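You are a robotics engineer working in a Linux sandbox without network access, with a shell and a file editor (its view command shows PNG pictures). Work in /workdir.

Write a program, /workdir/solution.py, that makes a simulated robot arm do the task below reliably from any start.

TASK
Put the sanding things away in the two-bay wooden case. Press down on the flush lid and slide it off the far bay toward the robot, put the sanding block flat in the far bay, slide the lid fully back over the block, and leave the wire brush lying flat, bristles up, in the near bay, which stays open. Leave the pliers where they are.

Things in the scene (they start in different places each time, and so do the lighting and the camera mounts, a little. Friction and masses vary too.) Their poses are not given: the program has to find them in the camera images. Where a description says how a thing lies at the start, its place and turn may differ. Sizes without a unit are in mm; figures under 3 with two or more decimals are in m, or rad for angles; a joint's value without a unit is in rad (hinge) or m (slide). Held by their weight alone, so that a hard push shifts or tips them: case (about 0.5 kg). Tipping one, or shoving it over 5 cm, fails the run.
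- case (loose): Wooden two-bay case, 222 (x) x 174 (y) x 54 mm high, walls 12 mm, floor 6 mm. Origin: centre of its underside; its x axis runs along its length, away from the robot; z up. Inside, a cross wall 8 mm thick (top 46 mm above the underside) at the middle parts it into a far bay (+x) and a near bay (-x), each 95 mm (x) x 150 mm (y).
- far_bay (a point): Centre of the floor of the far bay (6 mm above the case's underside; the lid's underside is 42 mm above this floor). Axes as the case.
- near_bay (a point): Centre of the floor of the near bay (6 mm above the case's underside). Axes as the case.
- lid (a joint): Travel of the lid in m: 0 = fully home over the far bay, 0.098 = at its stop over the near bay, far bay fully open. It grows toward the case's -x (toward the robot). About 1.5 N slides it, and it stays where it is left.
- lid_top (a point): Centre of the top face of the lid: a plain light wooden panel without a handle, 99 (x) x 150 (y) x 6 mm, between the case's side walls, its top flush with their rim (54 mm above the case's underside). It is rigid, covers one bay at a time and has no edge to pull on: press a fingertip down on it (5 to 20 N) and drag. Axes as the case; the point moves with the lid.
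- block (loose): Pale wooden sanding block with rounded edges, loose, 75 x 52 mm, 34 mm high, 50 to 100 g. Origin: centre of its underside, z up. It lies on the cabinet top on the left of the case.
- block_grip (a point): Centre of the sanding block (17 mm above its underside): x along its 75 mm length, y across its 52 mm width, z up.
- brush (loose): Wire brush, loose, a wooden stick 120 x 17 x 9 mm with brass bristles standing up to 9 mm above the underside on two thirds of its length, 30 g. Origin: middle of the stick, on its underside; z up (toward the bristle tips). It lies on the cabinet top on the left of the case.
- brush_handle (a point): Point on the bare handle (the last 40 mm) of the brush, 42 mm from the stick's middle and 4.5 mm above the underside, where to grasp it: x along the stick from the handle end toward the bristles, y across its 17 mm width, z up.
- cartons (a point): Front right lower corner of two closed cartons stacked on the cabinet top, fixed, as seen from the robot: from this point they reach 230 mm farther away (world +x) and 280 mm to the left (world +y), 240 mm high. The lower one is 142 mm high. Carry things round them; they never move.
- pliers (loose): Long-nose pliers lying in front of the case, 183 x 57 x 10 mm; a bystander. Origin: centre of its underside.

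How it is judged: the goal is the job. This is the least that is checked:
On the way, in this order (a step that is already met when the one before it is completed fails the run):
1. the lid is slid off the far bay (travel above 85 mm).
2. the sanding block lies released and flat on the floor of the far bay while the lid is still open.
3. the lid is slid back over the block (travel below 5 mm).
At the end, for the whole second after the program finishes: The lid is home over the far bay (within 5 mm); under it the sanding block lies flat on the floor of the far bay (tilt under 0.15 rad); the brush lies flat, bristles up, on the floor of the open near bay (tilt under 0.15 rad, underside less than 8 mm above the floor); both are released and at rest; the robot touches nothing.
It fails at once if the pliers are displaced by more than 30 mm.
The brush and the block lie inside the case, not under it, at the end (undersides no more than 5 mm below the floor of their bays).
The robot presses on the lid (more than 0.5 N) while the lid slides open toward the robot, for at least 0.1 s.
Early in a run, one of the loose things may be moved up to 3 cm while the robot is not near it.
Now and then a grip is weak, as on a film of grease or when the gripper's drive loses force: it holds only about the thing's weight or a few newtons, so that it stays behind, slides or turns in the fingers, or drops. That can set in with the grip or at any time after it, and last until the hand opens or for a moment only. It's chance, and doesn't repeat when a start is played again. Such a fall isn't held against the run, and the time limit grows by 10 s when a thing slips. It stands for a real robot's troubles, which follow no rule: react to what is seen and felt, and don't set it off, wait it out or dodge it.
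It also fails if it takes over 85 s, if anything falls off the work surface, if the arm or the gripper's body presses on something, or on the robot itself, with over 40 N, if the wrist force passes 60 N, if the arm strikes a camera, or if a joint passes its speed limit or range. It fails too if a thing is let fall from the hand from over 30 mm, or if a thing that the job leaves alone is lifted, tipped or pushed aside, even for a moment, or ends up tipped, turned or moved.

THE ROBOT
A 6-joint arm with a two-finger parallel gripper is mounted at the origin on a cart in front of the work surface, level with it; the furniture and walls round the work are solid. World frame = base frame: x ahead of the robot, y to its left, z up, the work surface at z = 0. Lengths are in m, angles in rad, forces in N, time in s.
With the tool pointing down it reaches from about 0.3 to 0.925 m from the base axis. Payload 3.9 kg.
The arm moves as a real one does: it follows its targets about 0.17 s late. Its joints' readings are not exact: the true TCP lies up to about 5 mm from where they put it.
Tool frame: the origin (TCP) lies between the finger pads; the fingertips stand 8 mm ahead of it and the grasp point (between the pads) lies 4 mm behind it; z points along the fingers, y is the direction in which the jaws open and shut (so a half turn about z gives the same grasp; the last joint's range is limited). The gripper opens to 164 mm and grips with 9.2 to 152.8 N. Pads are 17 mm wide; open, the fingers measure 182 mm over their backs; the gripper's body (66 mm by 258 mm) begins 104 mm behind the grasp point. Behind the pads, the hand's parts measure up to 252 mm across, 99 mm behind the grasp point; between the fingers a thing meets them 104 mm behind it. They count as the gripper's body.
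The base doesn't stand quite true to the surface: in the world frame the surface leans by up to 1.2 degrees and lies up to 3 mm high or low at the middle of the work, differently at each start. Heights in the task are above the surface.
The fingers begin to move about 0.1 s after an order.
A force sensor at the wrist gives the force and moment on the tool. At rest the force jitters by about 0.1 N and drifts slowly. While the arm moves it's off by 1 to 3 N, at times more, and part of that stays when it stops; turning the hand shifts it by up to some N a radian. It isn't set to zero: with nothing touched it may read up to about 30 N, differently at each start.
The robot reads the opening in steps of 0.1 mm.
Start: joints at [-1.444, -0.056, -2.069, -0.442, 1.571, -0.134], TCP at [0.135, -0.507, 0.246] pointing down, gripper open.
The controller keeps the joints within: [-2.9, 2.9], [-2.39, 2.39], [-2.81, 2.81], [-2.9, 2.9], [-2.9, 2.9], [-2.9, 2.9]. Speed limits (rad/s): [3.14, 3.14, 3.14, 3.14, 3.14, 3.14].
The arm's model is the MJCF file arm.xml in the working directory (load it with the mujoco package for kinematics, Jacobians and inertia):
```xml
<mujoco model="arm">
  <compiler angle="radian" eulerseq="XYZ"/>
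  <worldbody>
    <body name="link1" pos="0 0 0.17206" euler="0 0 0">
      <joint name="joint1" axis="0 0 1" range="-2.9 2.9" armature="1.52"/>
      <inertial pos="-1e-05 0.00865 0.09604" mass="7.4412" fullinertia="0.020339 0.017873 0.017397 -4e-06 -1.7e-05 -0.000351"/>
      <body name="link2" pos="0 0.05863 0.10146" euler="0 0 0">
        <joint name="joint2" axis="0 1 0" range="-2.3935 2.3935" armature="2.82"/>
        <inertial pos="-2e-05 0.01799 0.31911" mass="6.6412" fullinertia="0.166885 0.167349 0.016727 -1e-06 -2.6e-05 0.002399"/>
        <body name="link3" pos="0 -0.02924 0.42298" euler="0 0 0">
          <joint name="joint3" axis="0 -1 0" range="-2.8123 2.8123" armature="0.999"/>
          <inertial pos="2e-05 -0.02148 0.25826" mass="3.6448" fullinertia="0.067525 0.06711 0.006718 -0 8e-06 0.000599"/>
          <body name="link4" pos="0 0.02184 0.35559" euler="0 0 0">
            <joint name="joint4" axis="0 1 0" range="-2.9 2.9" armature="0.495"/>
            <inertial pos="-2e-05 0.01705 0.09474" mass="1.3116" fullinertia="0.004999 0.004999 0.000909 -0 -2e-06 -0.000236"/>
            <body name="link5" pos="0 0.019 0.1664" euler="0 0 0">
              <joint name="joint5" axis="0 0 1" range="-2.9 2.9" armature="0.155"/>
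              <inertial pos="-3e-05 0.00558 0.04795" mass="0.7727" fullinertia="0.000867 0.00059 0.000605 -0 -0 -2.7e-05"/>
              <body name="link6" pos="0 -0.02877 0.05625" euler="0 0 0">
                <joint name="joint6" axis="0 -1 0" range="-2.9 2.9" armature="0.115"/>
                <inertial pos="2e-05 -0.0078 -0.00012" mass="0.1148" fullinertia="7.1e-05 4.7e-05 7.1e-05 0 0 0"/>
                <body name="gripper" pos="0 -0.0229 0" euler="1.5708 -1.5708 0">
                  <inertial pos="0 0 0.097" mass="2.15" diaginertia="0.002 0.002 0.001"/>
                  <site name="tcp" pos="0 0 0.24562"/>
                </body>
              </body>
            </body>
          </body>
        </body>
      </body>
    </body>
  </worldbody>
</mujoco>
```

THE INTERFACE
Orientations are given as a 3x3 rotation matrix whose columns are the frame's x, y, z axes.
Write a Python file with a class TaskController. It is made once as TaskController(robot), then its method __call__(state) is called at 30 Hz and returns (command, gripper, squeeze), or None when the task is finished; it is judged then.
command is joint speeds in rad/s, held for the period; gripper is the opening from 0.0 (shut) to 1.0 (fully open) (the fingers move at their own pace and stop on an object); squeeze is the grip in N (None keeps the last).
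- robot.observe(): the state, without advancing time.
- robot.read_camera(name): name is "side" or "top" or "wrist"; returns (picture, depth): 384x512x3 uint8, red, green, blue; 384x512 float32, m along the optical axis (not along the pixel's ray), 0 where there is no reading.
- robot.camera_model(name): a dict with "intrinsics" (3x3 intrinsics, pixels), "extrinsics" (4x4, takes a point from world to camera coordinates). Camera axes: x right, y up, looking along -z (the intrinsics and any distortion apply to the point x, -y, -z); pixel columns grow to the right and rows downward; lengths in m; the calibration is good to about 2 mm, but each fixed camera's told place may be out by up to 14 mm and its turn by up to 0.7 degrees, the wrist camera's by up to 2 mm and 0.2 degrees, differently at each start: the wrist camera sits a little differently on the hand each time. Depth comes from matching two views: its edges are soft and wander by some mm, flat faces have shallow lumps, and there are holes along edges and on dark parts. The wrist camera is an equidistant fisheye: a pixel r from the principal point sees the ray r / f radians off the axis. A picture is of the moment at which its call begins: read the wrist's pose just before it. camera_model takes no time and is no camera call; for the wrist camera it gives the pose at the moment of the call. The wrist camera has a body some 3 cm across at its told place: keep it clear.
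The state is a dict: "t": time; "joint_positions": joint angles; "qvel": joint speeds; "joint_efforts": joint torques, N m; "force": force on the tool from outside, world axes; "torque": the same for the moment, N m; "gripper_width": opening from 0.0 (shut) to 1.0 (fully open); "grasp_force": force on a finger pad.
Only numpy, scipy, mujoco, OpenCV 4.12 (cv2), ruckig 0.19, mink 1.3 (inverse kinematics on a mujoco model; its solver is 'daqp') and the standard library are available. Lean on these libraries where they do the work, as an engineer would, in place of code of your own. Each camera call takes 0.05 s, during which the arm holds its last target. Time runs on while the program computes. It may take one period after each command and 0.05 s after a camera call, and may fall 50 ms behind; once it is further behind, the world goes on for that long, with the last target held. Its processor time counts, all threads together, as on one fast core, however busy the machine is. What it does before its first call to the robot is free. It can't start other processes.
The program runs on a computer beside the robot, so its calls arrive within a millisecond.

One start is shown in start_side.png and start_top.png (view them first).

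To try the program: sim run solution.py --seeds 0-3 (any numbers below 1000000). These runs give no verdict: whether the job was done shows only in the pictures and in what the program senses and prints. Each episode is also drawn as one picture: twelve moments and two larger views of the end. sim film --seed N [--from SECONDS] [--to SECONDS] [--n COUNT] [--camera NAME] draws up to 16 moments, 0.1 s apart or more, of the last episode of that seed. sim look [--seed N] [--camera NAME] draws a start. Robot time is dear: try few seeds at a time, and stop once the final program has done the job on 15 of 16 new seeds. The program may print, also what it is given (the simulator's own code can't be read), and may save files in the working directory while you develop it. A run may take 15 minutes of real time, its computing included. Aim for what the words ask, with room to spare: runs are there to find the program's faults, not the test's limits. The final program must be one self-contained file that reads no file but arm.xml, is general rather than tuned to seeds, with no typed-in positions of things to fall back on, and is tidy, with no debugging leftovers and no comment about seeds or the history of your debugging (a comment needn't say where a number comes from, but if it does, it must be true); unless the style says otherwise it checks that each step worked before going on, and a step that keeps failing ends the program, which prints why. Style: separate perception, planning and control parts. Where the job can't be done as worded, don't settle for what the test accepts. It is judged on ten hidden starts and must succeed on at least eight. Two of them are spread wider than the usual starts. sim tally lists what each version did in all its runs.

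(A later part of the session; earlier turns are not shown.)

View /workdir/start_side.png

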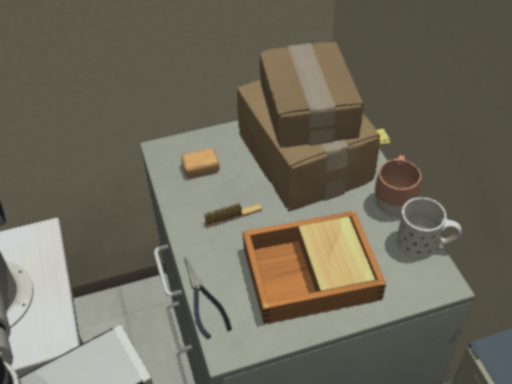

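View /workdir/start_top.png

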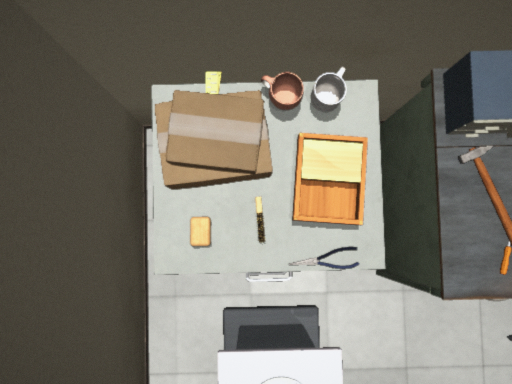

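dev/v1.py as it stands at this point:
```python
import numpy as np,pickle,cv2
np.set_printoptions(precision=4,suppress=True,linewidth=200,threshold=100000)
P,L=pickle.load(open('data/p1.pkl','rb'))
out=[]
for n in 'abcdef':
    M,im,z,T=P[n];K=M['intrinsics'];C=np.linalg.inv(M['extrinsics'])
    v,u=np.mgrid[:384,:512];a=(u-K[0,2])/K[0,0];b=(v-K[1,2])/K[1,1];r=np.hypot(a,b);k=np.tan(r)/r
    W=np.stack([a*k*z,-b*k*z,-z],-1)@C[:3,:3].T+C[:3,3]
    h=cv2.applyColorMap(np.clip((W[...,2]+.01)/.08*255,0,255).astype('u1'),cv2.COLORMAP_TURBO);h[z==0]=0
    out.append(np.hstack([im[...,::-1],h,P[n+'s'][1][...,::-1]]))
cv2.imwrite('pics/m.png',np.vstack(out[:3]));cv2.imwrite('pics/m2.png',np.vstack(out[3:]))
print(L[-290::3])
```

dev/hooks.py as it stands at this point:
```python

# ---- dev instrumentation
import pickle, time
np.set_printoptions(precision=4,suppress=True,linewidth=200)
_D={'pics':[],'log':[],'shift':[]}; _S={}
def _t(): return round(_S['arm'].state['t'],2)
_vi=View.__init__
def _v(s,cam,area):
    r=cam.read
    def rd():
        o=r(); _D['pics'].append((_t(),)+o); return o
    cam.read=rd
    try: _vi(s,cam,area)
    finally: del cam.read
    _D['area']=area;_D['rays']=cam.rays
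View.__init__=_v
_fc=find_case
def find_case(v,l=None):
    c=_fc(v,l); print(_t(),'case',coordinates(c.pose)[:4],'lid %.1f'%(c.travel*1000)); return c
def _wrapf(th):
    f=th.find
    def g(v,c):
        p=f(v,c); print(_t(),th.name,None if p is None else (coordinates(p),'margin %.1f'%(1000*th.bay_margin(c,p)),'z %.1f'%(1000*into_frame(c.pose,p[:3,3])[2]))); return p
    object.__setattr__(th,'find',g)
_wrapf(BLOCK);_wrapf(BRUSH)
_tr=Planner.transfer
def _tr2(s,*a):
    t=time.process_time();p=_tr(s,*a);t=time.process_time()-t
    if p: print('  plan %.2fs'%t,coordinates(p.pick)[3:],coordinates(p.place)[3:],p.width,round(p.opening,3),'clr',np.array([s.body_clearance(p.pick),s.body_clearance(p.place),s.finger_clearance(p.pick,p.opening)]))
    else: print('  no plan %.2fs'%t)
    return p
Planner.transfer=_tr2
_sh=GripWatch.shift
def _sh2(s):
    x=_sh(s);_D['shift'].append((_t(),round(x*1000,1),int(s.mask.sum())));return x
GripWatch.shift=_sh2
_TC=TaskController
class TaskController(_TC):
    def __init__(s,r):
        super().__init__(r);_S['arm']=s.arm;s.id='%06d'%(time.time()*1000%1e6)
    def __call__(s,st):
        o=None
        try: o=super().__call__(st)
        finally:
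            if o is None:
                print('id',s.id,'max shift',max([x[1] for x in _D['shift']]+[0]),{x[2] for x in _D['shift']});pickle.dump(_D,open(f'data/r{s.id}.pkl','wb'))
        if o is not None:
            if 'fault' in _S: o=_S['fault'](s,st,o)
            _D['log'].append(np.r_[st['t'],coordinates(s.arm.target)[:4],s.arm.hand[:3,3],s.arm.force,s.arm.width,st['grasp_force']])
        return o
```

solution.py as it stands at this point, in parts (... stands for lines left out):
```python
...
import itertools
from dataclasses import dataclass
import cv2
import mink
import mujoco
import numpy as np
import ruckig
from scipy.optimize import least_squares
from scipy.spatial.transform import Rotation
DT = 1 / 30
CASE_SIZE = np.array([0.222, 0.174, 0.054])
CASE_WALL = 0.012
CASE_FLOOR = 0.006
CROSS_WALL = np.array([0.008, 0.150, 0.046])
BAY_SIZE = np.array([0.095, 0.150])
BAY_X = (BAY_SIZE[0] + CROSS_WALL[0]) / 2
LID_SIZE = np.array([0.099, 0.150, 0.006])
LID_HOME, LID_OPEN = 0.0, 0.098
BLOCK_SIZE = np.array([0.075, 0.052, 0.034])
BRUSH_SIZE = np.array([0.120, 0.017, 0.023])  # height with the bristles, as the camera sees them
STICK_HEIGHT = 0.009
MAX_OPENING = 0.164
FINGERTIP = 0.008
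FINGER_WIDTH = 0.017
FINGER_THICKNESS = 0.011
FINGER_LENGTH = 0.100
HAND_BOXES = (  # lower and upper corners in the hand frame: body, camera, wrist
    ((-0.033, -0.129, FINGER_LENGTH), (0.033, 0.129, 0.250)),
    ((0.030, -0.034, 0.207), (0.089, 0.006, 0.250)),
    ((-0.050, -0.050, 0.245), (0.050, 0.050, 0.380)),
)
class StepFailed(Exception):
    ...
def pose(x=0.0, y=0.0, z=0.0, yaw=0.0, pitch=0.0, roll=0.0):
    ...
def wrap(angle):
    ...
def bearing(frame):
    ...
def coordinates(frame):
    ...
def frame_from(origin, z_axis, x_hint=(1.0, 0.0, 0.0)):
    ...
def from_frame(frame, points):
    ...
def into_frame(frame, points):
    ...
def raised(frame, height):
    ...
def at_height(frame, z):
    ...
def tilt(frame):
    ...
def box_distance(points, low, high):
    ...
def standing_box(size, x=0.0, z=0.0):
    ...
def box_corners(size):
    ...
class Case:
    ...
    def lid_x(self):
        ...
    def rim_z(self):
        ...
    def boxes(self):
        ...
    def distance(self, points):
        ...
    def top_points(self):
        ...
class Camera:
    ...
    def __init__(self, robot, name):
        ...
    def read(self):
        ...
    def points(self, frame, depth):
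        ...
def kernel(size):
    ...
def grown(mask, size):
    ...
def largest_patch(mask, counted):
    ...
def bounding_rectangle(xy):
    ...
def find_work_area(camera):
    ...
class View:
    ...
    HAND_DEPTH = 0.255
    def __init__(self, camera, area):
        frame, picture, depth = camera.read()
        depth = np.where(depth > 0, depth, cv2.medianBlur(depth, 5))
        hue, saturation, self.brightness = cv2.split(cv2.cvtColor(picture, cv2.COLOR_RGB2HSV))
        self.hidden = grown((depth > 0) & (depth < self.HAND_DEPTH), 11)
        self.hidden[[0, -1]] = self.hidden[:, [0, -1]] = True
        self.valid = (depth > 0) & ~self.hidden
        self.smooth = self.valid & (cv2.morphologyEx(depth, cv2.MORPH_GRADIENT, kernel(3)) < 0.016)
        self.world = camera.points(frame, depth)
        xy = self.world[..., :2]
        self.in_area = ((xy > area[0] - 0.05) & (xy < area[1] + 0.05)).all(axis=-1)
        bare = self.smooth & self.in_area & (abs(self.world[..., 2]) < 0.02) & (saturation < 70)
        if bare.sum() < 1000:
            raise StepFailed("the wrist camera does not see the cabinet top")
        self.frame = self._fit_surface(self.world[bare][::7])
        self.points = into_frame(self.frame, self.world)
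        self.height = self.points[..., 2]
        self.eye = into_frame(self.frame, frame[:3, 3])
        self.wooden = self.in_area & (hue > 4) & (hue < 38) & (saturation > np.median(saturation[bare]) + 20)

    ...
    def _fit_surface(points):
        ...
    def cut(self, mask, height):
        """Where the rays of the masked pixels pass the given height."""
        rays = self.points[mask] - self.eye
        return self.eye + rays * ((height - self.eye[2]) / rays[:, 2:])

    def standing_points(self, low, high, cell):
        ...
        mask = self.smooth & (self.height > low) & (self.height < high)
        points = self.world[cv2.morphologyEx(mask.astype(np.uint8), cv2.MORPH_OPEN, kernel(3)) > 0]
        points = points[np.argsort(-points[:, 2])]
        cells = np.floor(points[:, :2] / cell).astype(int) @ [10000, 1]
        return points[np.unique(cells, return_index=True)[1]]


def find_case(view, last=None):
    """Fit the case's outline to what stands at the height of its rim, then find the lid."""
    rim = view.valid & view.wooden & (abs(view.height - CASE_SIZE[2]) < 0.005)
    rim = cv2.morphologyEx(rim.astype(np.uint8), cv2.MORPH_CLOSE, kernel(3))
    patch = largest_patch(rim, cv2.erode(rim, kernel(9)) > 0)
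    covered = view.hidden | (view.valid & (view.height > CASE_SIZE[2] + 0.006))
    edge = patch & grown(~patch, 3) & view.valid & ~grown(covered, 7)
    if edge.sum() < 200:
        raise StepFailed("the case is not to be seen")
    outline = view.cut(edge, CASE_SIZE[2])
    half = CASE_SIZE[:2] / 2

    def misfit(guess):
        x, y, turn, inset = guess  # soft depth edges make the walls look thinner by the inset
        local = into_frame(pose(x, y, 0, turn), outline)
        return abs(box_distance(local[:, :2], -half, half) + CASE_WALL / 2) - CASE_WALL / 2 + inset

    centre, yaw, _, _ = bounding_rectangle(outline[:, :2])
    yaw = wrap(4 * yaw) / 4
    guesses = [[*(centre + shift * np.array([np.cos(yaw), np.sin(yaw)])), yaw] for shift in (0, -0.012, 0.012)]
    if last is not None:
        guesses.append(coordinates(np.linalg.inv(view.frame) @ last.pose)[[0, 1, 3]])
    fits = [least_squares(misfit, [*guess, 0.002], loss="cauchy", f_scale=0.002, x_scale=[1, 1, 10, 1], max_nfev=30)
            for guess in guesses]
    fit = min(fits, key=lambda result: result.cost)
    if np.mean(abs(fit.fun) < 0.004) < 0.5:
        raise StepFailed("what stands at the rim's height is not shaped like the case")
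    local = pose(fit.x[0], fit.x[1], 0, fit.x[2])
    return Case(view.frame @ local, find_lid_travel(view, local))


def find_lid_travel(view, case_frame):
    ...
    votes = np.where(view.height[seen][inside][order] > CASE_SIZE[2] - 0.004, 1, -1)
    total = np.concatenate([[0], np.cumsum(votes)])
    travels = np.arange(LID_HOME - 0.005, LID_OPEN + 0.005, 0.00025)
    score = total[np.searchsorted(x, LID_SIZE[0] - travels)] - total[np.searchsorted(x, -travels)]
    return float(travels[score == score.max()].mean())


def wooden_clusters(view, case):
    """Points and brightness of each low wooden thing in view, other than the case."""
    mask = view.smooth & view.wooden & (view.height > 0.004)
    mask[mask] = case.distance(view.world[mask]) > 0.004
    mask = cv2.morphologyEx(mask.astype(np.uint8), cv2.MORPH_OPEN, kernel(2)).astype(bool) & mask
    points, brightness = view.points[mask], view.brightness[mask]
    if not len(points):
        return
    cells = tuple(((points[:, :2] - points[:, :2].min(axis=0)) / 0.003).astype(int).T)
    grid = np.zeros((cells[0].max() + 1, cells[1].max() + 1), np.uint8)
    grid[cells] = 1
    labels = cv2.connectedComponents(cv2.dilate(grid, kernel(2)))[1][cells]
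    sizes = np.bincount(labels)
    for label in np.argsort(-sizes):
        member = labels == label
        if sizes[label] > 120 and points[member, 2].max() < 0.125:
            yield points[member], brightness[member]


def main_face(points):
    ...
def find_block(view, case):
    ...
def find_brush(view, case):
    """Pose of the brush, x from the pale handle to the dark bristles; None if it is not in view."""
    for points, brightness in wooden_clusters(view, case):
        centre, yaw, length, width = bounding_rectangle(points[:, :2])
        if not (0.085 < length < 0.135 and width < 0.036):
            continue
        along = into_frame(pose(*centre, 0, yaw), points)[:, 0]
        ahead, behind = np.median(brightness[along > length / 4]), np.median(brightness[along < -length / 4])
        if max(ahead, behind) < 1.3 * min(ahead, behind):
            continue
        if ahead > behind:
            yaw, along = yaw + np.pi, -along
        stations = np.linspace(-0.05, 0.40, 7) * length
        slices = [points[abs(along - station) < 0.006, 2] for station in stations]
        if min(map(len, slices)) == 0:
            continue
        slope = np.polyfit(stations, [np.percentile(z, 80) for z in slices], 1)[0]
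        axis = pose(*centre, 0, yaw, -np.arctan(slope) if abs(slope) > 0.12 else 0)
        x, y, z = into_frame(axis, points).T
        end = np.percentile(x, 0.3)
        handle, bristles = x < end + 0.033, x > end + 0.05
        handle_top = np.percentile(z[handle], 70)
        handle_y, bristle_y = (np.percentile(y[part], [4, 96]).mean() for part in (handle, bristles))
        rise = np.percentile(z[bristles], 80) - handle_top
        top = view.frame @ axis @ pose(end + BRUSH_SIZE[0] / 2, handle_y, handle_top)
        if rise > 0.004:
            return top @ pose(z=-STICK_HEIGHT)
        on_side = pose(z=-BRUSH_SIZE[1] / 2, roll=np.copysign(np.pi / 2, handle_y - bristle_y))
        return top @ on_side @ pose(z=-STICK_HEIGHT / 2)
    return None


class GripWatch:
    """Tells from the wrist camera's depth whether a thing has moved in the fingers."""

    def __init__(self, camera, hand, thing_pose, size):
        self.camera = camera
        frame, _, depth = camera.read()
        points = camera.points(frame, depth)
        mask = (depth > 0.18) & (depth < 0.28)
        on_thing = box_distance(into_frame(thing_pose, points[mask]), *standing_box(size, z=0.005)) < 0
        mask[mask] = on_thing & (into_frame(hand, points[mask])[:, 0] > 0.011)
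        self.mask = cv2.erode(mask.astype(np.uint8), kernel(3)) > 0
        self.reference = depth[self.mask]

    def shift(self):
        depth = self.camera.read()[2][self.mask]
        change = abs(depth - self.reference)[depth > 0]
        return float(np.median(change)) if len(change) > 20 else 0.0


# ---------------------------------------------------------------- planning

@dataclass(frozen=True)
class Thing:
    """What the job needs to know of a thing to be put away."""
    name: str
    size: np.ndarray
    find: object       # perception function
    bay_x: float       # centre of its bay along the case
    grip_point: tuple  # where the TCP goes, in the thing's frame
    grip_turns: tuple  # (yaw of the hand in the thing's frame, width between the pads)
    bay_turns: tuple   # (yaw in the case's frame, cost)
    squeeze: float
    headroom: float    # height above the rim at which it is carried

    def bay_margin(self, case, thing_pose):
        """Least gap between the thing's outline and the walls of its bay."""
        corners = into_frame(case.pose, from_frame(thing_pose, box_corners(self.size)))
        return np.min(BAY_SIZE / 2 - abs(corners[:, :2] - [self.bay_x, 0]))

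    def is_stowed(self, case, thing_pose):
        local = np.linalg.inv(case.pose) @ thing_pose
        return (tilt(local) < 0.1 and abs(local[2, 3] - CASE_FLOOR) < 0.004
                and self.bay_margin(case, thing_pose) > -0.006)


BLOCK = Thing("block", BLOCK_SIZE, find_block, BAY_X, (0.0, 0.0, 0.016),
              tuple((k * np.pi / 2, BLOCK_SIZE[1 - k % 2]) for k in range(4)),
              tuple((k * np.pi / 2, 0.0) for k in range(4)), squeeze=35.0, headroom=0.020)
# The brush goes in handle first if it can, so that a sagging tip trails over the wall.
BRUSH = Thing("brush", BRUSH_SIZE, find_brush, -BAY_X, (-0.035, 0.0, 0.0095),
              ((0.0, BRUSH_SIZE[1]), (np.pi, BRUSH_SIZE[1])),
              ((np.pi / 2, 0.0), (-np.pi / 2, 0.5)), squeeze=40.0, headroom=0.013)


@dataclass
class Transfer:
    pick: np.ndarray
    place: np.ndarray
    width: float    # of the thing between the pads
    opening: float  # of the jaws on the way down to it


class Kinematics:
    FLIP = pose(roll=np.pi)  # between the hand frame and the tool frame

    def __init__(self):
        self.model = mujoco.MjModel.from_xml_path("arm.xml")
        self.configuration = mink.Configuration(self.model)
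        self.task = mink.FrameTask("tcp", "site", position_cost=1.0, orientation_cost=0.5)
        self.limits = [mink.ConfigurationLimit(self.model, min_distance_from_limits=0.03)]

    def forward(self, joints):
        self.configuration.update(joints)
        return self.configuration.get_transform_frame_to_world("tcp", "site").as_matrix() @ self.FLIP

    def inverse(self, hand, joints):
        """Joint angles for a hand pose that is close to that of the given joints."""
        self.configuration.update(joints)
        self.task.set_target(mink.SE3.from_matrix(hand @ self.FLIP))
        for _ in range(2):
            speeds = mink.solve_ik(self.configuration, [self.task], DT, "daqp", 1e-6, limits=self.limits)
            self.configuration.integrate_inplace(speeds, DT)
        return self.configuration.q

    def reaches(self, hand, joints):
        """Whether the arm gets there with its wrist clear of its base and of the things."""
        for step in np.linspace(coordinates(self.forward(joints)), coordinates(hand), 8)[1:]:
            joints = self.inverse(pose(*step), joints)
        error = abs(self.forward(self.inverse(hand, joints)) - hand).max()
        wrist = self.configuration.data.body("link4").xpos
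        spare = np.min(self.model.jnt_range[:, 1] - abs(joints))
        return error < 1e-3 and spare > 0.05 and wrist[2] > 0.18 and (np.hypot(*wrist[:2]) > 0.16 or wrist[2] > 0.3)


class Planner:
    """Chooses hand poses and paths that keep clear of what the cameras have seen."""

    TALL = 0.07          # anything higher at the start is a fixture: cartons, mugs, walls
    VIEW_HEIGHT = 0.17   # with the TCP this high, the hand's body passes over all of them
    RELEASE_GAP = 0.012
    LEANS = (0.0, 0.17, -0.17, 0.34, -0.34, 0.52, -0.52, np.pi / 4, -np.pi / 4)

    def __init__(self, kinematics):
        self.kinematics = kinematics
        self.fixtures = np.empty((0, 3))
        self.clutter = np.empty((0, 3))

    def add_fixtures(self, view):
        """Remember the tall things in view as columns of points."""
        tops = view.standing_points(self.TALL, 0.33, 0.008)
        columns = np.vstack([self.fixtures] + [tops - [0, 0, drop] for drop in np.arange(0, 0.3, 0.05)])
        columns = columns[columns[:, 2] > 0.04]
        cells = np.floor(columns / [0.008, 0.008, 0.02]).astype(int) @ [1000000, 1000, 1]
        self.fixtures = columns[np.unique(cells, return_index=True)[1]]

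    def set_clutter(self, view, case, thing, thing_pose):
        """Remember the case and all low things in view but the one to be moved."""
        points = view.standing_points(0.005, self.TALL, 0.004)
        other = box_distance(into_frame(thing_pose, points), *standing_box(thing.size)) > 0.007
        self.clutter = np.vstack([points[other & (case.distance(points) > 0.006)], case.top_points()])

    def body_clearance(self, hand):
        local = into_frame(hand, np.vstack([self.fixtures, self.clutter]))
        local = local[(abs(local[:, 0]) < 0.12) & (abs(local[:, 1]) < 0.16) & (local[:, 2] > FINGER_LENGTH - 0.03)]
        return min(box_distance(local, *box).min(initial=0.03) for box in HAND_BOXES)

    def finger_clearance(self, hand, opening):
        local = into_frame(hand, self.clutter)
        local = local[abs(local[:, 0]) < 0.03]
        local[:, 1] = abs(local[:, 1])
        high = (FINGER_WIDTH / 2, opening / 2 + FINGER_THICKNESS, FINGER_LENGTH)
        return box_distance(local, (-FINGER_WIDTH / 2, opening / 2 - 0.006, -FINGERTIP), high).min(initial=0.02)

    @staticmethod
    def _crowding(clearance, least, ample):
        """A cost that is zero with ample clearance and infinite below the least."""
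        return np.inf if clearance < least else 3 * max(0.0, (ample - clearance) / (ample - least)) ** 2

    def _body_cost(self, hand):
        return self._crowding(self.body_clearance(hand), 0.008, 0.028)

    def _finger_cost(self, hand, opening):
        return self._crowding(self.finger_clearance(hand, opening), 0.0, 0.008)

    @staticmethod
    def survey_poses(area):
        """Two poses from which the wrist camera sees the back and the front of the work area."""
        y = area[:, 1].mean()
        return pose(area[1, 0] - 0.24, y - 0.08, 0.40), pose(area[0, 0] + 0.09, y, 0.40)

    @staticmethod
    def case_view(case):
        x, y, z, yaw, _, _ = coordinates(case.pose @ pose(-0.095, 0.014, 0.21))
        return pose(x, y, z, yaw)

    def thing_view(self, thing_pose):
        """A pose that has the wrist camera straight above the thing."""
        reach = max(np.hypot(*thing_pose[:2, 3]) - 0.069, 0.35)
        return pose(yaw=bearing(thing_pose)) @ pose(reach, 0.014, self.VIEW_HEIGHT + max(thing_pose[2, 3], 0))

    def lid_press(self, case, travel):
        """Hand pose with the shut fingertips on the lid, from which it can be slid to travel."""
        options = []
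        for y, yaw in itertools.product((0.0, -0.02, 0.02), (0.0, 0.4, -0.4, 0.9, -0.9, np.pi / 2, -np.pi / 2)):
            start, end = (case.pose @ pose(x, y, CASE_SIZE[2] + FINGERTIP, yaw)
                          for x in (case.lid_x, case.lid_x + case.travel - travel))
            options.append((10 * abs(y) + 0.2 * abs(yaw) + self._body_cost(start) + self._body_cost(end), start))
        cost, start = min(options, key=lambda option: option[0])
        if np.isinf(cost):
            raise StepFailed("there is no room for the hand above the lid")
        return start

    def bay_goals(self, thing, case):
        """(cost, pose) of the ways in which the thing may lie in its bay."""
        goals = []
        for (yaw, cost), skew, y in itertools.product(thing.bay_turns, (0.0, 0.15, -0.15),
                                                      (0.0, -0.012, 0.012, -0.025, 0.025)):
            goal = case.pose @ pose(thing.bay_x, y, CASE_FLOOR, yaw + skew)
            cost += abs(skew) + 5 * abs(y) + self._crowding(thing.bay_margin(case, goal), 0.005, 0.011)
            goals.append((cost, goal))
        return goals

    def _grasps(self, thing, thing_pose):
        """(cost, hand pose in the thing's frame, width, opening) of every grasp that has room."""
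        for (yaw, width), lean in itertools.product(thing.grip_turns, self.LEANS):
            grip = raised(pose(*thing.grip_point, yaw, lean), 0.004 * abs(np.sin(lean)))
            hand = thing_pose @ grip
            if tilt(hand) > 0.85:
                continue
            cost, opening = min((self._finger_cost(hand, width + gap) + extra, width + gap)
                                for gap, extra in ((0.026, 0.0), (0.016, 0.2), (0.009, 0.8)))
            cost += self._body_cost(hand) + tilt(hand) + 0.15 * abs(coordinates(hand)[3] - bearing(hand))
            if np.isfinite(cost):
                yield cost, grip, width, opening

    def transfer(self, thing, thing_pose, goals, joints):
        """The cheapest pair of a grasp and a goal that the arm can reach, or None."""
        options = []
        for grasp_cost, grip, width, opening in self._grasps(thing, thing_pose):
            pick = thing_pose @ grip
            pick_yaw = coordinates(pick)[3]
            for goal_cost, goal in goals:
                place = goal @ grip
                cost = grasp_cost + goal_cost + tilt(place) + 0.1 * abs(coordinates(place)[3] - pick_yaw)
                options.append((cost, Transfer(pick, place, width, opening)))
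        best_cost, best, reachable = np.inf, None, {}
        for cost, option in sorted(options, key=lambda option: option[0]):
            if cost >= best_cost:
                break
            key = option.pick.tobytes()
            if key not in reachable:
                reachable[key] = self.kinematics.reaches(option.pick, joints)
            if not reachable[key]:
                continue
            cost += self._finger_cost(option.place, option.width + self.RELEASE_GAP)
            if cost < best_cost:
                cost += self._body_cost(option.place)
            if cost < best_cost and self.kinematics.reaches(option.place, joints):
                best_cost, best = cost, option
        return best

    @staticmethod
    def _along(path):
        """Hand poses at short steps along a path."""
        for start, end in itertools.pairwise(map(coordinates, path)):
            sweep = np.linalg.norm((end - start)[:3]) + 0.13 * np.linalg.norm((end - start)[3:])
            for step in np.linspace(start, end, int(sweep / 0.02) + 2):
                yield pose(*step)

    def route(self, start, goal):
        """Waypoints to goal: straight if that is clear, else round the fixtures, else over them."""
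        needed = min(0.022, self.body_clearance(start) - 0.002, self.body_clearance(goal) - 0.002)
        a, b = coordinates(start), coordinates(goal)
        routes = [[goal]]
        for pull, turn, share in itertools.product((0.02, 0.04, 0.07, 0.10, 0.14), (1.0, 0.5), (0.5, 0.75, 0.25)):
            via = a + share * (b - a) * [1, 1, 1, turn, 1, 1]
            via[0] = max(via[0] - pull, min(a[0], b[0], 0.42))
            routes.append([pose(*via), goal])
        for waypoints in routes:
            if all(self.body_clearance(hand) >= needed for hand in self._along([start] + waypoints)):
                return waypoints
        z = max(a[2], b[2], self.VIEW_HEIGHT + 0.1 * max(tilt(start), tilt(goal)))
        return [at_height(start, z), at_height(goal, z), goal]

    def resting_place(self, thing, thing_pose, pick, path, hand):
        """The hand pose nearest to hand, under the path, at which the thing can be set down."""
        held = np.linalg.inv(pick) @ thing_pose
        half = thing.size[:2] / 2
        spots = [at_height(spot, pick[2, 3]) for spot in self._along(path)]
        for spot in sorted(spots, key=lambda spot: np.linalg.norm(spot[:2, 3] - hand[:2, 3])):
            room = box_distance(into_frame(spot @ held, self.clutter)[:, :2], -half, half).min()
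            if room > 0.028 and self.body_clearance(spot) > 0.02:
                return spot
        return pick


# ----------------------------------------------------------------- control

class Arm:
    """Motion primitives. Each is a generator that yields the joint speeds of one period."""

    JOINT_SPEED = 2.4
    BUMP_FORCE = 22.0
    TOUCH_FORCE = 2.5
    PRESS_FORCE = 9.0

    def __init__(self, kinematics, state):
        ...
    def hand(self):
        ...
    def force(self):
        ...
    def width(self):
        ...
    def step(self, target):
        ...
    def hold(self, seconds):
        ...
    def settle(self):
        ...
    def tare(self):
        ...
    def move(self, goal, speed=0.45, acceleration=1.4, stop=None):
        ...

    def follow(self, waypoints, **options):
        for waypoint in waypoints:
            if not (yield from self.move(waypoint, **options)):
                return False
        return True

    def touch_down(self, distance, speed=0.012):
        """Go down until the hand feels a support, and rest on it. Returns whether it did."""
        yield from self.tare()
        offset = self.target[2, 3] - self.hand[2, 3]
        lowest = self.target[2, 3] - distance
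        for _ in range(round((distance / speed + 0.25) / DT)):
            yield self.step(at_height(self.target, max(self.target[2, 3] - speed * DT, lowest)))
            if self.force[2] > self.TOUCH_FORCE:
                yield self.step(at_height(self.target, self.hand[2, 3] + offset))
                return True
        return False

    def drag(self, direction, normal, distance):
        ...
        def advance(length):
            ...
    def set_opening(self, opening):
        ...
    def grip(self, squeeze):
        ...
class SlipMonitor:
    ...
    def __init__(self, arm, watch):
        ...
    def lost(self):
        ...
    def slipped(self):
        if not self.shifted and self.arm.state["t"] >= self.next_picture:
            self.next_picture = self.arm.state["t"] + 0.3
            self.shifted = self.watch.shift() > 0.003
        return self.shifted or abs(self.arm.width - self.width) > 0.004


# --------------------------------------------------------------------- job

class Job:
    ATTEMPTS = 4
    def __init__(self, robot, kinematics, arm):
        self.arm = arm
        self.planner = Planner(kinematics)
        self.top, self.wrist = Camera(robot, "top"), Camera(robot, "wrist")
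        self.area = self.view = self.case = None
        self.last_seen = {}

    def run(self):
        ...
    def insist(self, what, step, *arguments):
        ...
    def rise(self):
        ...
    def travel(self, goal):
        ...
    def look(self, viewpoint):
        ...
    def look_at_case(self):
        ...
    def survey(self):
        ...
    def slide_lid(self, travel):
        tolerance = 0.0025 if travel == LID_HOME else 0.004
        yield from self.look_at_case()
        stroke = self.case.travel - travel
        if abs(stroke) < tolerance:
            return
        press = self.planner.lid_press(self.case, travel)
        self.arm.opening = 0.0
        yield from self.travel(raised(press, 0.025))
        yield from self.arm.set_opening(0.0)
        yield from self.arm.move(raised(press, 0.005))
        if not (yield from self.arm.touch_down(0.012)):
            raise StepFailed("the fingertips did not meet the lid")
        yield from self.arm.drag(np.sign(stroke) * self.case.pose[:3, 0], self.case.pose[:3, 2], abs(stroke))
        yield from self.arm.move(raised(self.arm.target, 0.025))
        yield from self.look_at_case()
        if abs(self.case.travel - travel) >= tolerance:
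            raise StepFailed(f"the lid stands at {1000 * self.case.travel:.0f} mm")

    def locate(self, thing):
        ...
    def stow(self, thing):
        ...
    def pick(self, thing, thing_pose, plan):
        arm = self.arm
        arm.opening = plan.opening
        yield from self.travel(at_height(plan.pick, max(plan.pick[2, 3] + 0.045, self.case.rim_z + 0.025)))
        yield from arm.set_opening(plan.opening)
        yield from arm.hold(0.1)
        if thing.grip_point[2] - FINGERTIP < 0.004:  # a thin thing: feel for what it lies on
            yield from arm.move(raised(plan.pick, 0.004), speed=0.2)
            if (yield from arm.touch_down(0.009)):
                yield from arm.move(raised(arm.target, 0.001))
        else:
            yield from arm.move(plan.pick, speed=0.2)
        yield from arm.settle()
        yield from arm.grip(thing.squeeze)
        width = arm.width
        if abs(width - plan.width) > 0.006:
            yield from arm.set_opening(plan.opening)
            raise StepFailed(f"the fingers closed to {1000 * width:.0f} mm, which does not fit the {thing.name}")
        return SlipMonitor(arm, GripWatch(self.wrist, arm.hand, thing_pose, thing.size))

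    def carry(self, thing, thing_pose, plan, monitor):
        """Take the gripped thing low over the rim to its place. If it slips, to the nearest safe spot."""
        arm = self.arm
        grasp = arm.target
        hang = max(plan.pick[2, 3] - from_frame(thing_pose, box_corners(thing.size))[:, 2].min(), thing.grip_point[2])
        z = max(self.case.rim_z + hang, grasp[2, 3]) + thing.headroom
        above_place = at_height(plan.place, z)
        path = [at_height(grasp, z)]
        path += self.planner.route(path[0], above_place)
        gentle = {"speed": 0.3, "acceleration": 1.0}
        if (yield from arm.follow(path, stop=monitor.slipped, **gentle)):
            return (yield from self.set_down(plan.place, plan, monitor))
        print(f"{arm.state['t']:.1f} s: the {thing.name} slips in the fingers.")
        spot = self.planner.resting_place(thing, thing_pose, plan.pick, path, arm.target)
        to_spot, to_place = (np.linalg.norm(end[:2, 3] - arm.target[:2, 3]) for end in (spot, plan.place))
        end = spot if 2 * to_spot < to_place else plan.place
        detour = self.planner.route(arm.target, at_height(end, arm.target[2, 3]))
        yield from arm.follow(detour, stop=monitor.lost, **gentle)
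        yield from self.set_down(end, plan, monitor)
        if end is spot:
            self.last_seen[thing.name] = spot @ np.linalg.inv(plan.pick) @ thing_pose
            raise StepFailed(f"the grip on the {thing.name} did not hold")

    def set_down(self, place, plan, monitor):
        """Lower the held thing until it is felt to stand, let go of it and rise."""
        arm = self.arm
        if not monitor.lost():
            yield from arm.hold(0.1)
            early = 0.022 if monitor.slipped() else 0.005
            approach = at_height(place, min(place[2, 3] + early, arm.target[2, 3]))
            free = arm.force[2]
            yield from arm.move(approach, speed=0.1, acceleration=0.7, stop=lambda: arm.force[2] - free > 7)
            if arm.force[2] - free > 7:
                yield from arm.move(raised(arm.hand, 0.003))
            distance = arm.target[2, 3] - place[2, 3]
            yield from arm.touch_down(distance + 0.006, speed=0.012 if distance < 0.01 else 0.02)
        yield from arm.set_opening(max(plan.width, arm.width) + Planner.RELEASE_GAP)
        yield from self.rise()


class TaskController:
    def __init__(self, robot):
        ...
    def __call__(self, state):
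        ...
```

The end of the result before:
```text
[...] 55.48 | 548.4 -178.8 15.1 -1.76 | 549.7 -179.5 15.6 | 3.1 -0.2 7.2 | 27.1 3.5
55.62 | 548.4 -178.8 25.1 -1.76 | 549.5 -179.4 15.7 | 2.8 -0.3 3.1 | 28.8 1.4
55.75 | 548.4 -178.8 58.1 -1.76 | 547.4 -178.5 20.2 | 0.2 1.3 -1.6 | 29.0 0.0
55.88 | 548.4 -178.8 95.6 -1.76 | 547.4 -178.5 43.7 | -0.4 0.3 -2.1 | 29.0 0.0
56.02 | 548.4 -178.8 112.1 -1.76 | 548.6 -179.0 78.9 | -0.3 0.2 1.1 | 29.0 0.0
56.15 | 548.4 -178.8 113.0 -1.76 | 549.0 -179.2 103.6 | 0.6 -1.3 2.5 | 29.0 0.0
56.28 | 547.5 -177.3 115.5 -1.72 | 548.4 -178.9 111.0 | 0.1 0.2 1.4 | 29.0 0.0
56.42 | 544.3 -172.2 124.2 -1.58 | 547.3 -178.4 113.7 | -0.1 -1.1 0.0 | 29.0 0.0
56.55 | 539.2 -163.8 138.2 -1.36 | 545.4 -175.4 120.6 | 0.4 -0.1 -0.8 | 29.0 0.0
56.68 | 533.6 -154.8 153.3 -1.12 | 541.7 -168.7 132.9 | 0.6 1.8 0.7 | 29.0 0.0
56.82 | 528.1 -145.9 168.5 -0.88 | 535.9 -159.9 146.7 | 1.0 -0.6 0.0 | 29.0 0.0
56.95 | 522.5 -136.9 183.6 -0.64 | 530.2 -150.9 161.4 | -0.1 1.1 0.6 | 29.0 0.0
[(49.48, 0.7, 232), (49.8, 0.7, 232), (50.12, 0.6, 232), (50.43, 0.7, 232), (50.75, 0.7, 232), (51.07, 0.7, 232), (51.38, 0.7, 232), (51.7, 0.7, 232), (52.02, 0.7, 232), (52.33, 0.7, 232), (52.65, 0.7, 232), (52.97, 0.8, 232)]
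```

```bash
cd /workdir; cat > dev/ed.py <<'E'
s=open('/workdir/solution.py').read()
def rep(a,b):
    global s
    assert s.count(a)==1,(s.count(a),a)
    s=s.replace(a,b)
def between(a,b,new):
    global s
    i=s.index(a);j=s.index(b,i);s=s[:i]+new+s[j:]
def save(): open('/workdir/solution.py','w').write(s)
E
cd dev; python - <<'E'
from ed import *
rep('''        hue, saturation, self.brightness = cv2.split(cv2.cvtColor(picture, cv2.COLOR_RGB2HSV))
''','''        hue, saturation, _ = cv2.split(cv2.cvtColor(picture, cv2.COLOR_RGB2HSV))
        self.saturation, self.brightness = saturation, cv2.cvtColor(picture, cv2.COLOR_RGB2GRAY)
''')
rep('''        self.eye = into_frame(self.frame, frame[:3, 3])
''','''        self.eye, self.rays = np.linalg.inv(self.frame) @ frame, camera.rays
''')
rep('''        rays = self.points[mask] - self.eye
        return self.eye + rays * ((height - self.eye[2]) / rays[:, 2:])
''','''        rays = self.rays[mask] @ self.eye[:3, :3].T
        return self.eye[:3, 3] + rays * ((height - self.eye[2, 3]) / rays[:, 2:])
''')
between('def find_case(','def wooden_clusters','''def fit_walls(outline, guess):
    """Fit x, y and yaw of the case, and how much thinner its walls look, to points on the rim's edges."""
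    half = CASE_SIZE[:2] / 2

    def misfit(values):
        x, y, yaw, inset = values
        local = into_frame(pose(x, y, 0, yaw), outline)
        return abs(box_distance(local[:, :2], -half, half) + CASE_WALL / 2) - CASE_WALL / 2 + inset

    return least_squares(misfit, guess, loss="cauchy", f_scale=0.002, x_scale=[1, 1, 10, 1], max_nfev=30)


def find_case(view, last=None):
    """Find the case by the height of its rim and, seen from straight above, finely by its colour."""
    rim = view.valid & view.wooden & (abs(view.height - CASE_SIZE[2]) < 0.005)
    rim = cv2.morphologyEx(rim.astype(np.uint8), cv2.MORPH_CLOSE, kernel(3))
    patch = largest_patch(rim, cv2.erode(rim, kernel(9)) > 0)
    covered = grown(view.hidden | (view.valid & (view.height > CASE_SIZE[2] + 0.006)), 7)
    edge = patch & grown(~patch, 3) & ~covered
    if edge.sum() < 200:
        raise StepFailed("the case is not to be seen")
    outline = view.cut(edge, CASE_SIZE[2])
    (x, y), yaw, _, _ = bounding_rectangle(outline[:, :2])
    guesses = [(x + shift, y, wrap(4 * yaw) / 4) for shift in (0, -CASE_WALL, CASE_WALL)]
    if last is not None:
        guesses.append(coordinates(np.linalg.inv(view.frame) @ last.pose)[[0, 1, 3]])
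    fit = min((fit_walls(outline, [*guess, 0.002]) for guess in guesses), key=lambda result: result.cost)
    if np.mean(abs(fit.fun) < 0.004) < 0.5:
        raise StepFailed("what stands at the rim's height is not shaped like the case")
    frame = pose(*fit.x[:2], 0, fit.x[2])
    half = CASE_SIZE[:2] / 2
    if (abs(into_frame(frame, view.eye[:3, 3])[:2]) < half).all():
        coloured = view.saturation > 0.6 * np.percentile(view.saturation[edge], 70)
        outline = view.cut(coloured & grown(~coloured, 3) & grown(patch, 15) & ~covered, CASE_SIZE[2])
        outline = outline[abs(box_distance(into_frame(frame, outline)[:, :2], -half, half)) < 0.005]
        if len(outline) > 300:
            fit = fit_walls(outline, [*fit.x[:3], 0.0])
            frame = pose(*fit.x[:2], 0, fit.x[2])
    return Case(view.frame @ frame, find_lid_travel(view, frame))


def find_lid_travel(view, case_frame):
    """Find the lid by its height, then finely by the step in brightness at its edge to the open bay."""
    seen = ~view.hidden & ~(view.valid & (view.height > CASE_SIZE[2] + 0.005))
    x, y, _ = into_frame(case_frame, view.cut(seen, CASE_SIZE[2])).T
    inside = np.flatnonzero((abs(x) < LID_SIZE[0] - 0.008) & (abs(y) < LID_SIZE[1] / 2 - 0.01))
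    inside = inside[np.argsort(x[inside])]
    x = x[inside]

    def total(values, low, high):
        sums = np.concatenate([[0], np.cumsum(values[seen][inside], dtype=float)])
        return sums[np.searchsorted(x, high)] - sums[np.searchsorted(x, low)]

    def brightness(low, high):
        return total(view.brightness, low, high) / np.maximum(total(seen, low, high), 1)

    votes = view.valid * np.sign(view.height - CASE_SIZE[2] + 0.004)
    travels = np.arange(LID_HOME - 0.005, LID_OPEN + 0.005, 0.0005)
    rough = travels[np.argmax(total(votes, -travels, LID_SIZE[0] - travels))]
    travels = rough + np.arange(-0.005, 0.005, 0.0002)
    edges, side = (-travels, 1) if rough < LID_OPEN / 2 else (LID_SIZE[0] - travels, -1)
    step = side * (brightness(edges, edges + 0.002) - brightness(edges - 0.002, edges))
    return float(travels[np.argmax(step)])


''')
rep('(-0.035, 0.0, 0.0095)','(-0.035, 0.0, 0.0105)')
between('    def touch_down(','    def drag(','''    def touch_down(self, distance):
        """Go down until the hand feels a support, and rest on it. Returns whether it did."""
        yield from self.tare()
        offset = self.target[2, 3] - self.hand[2, 3]
        lowest = self.target[2, 3] - distance
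        for _ in range(round((distance / self.TOUCH_SPEED + 0.25) / DT)):
            yield self.step(at_height(self.target, max(self.target[2, 3] - self.TOUCH_SPEED * DT, lowest)))
            if self.force[2] > self.TOUCH_FORCE:
                yield self.step(at_height(self.target, self.hand[2, 3] + offset))
                return True
        return False

    def lower(self, goal):
        """Move down to goal, slowly at the end. Stops on anything that is in the way."""
        free = self.force[2]
        speed = 0.0
        for _ in range(120):
            left = self.target[2, 3] - goal[2, 3]
            speed = min(speed + 0.8 * DT, 0.12, max(5 * left, self.TOUCH_SPEED), left / DT)
            yield self.step(raised(goal, left - speed * DT))
            if self.force[2] - free > 2 * self.TOUCH_FORCE:
                self.target = at_height(goal, self.hand[2, 3] + 0.001)
                yield from self.hold(0.2)
                return False
            if left < 1e-6 and abs(self.state["qvel"]).max() < 0.012:
                break
        return True

''')
rep('''Stops on anything that is in the way."""''','''Backs off and returns False if something is in the way."""''')
rep('''    TOUCH_FORCE = 2.5
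''','''    TOUCH_FORCE = 2.5
    TOUCH_SPEED = 0.008
''')
rep('''        return self.shifted or abs(self.arm.width - self.width) > 0.004
''','''        return self.shifted or abs(self.arm.width - self.width) > 0.004

    def failing(self):
        return self.arm.state["grasp_force"] < 0.25 * self.arm.squeeze or self.slipped()
''')
rep('stop=monitor.slipped,','stop=monitor.failing,')
rep('''        spots = [at_height(spot, pick[2, 3]) for spot in self._along(path)]
''','''        spots = [pick] + [at_height(spot, pick[2, 3]) for spot in self._along(path)]
''')
rep('''            if room > 0.028 and self.body_clearance(spot) > 0.02:
                return spot
        return pick
''','''            if spot is pick or (room > 0.028 and self.body_clearance(spot) > 0.02):
                return spot
''')
between('''        yield from arm.hold(0.1)
        if thing.grip_point''','''        yield from arm.grip(''','''        yield from arm.hold(0.1)
        grasp = raised(plan.pick, self.height_error)
        if not (yield from arm.lower(grasp)) and arm.target[2, 3] > grasp[2, 3] + 0.006:
            raise StepFailed(f"the fingers met something above the {thing.name}")
''')
between('''            yield from arm.hold(0.1)
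            early''','''        yield from arm.set_opening(max''','''            yield from arm.hold(0.1)
            z = place[2, 3] + self.height_error
            yield from arm.lower(at_height(place, min(z + 0.003, arm.target[2, 3])), 0.03 if monitor.slipped() else 0.12)
            yield from arm.touch_down(0.008)
''')
rep('def lower(self, goal):','def lower(self, goal, top_speed=0.12):')
rep('0.8 * DT, 0.12, max','0.8 * DT, top_speed, max')
rep('''        self.last_seen = {}
''','''        self.last_seen = {}
        self.height_error = 0.0  # felt height less seen height, from touching the lid
''')
rep('''        yield from self.arm.move(raised(press, 0.005))
        if not (yield from self.arm.touch_down(0.012)):
            raise StepFailed("the fingertips did not meet the lid")
''','''        yield from self.arm.lower(raised(press, self.height_error + 0.004))
        if not (yield from self.arm.touch_down(0.012)) or abs(self.arm.target[2, 3] - press[2, 3]) > 0.008:
            raise StepFailed("the fingertips did not meet the lid at its height")
        self.height_error = self.arm.target[2, 3] - press[2, 3]
''')
rep("tolerance = 0.0025 if","tolerance = 0.003 if")
save()
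E
cd ..; sed -i "s/print('id',s.id,/print('id',s.id,'herr %.1f'%(1000*_S['job'].height_error),/" dev/hooks.py
cat >> dev/hooks.py <<'E'
_ji=Job.__init__
def _j(s,*a): _ji(s,*a);_S['job']=s
Job.__init__=_j
E
cat > dev/replay.py <<'E'
import sys;sys.path.insert(0,'.')
from solution import *
import pickle,time
np.set_printoptions(precision=4,suppress=True,linewidth=200)
def views(id):
    D=pickle.load(open(f'data/r{id}.pkl','rb'))
    for t,f,p,d in D['pics']:
        class C: rays=D['rays'];read=staticmethod(lambda:(f,p,d))
        yield t,View(C,D['area']),p
if __name__=='__main__':
  for id in sys.argv[1:]:
    c=None;ims=[]
    for t,v,p in views(id):
        ims.append(cv2.putText(p[:245,:,::-1].copy(),str(t),(5,20),0,.7,(0,255,255),2));t0=time.time()
        if v.eye[1,3]<-.1 or v.eye[2,3]>.6:
            try:c=find_case(v,c);print(t,coordinates(c.pose)[:4],round(c.travel*1e3,1),round(time.time()-t0,3))
            except StepFailed as e:print(t,e)
        if c:
          for th in BLOCK,BRUSH:
            q=th.find(v,c)
            if q is not None:print('    ',t,th.name,coordinates(q))
    ims+=[ims[0]*0]*(-len(ims)%3);cv2.imwrite('pics/m.png',np.vstack([np.hstack(ims[i:i+3]) for i in range(0,len(ims),3)]))
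E
python dev/replay.py 387671
```

```text
Traceback (most recent call last):
  File "/workdir/dev/replay.py", line 13, in <module>
    for t,v,p in views(id):
                 ~~~~~^^^^
  File "/workdir/dev/replay.py", line 9, in views
    yield t,View(C,D['area']),p
            ~~~~^^^^^^^^^^^^^
  File "/workdir/solution.py", line 228, in __init__
    self.world = camera.points(frame, depth)
                 ^^^^^^^^^^^^^
AttributeError: type object 'C' has no attribute 'points'
```

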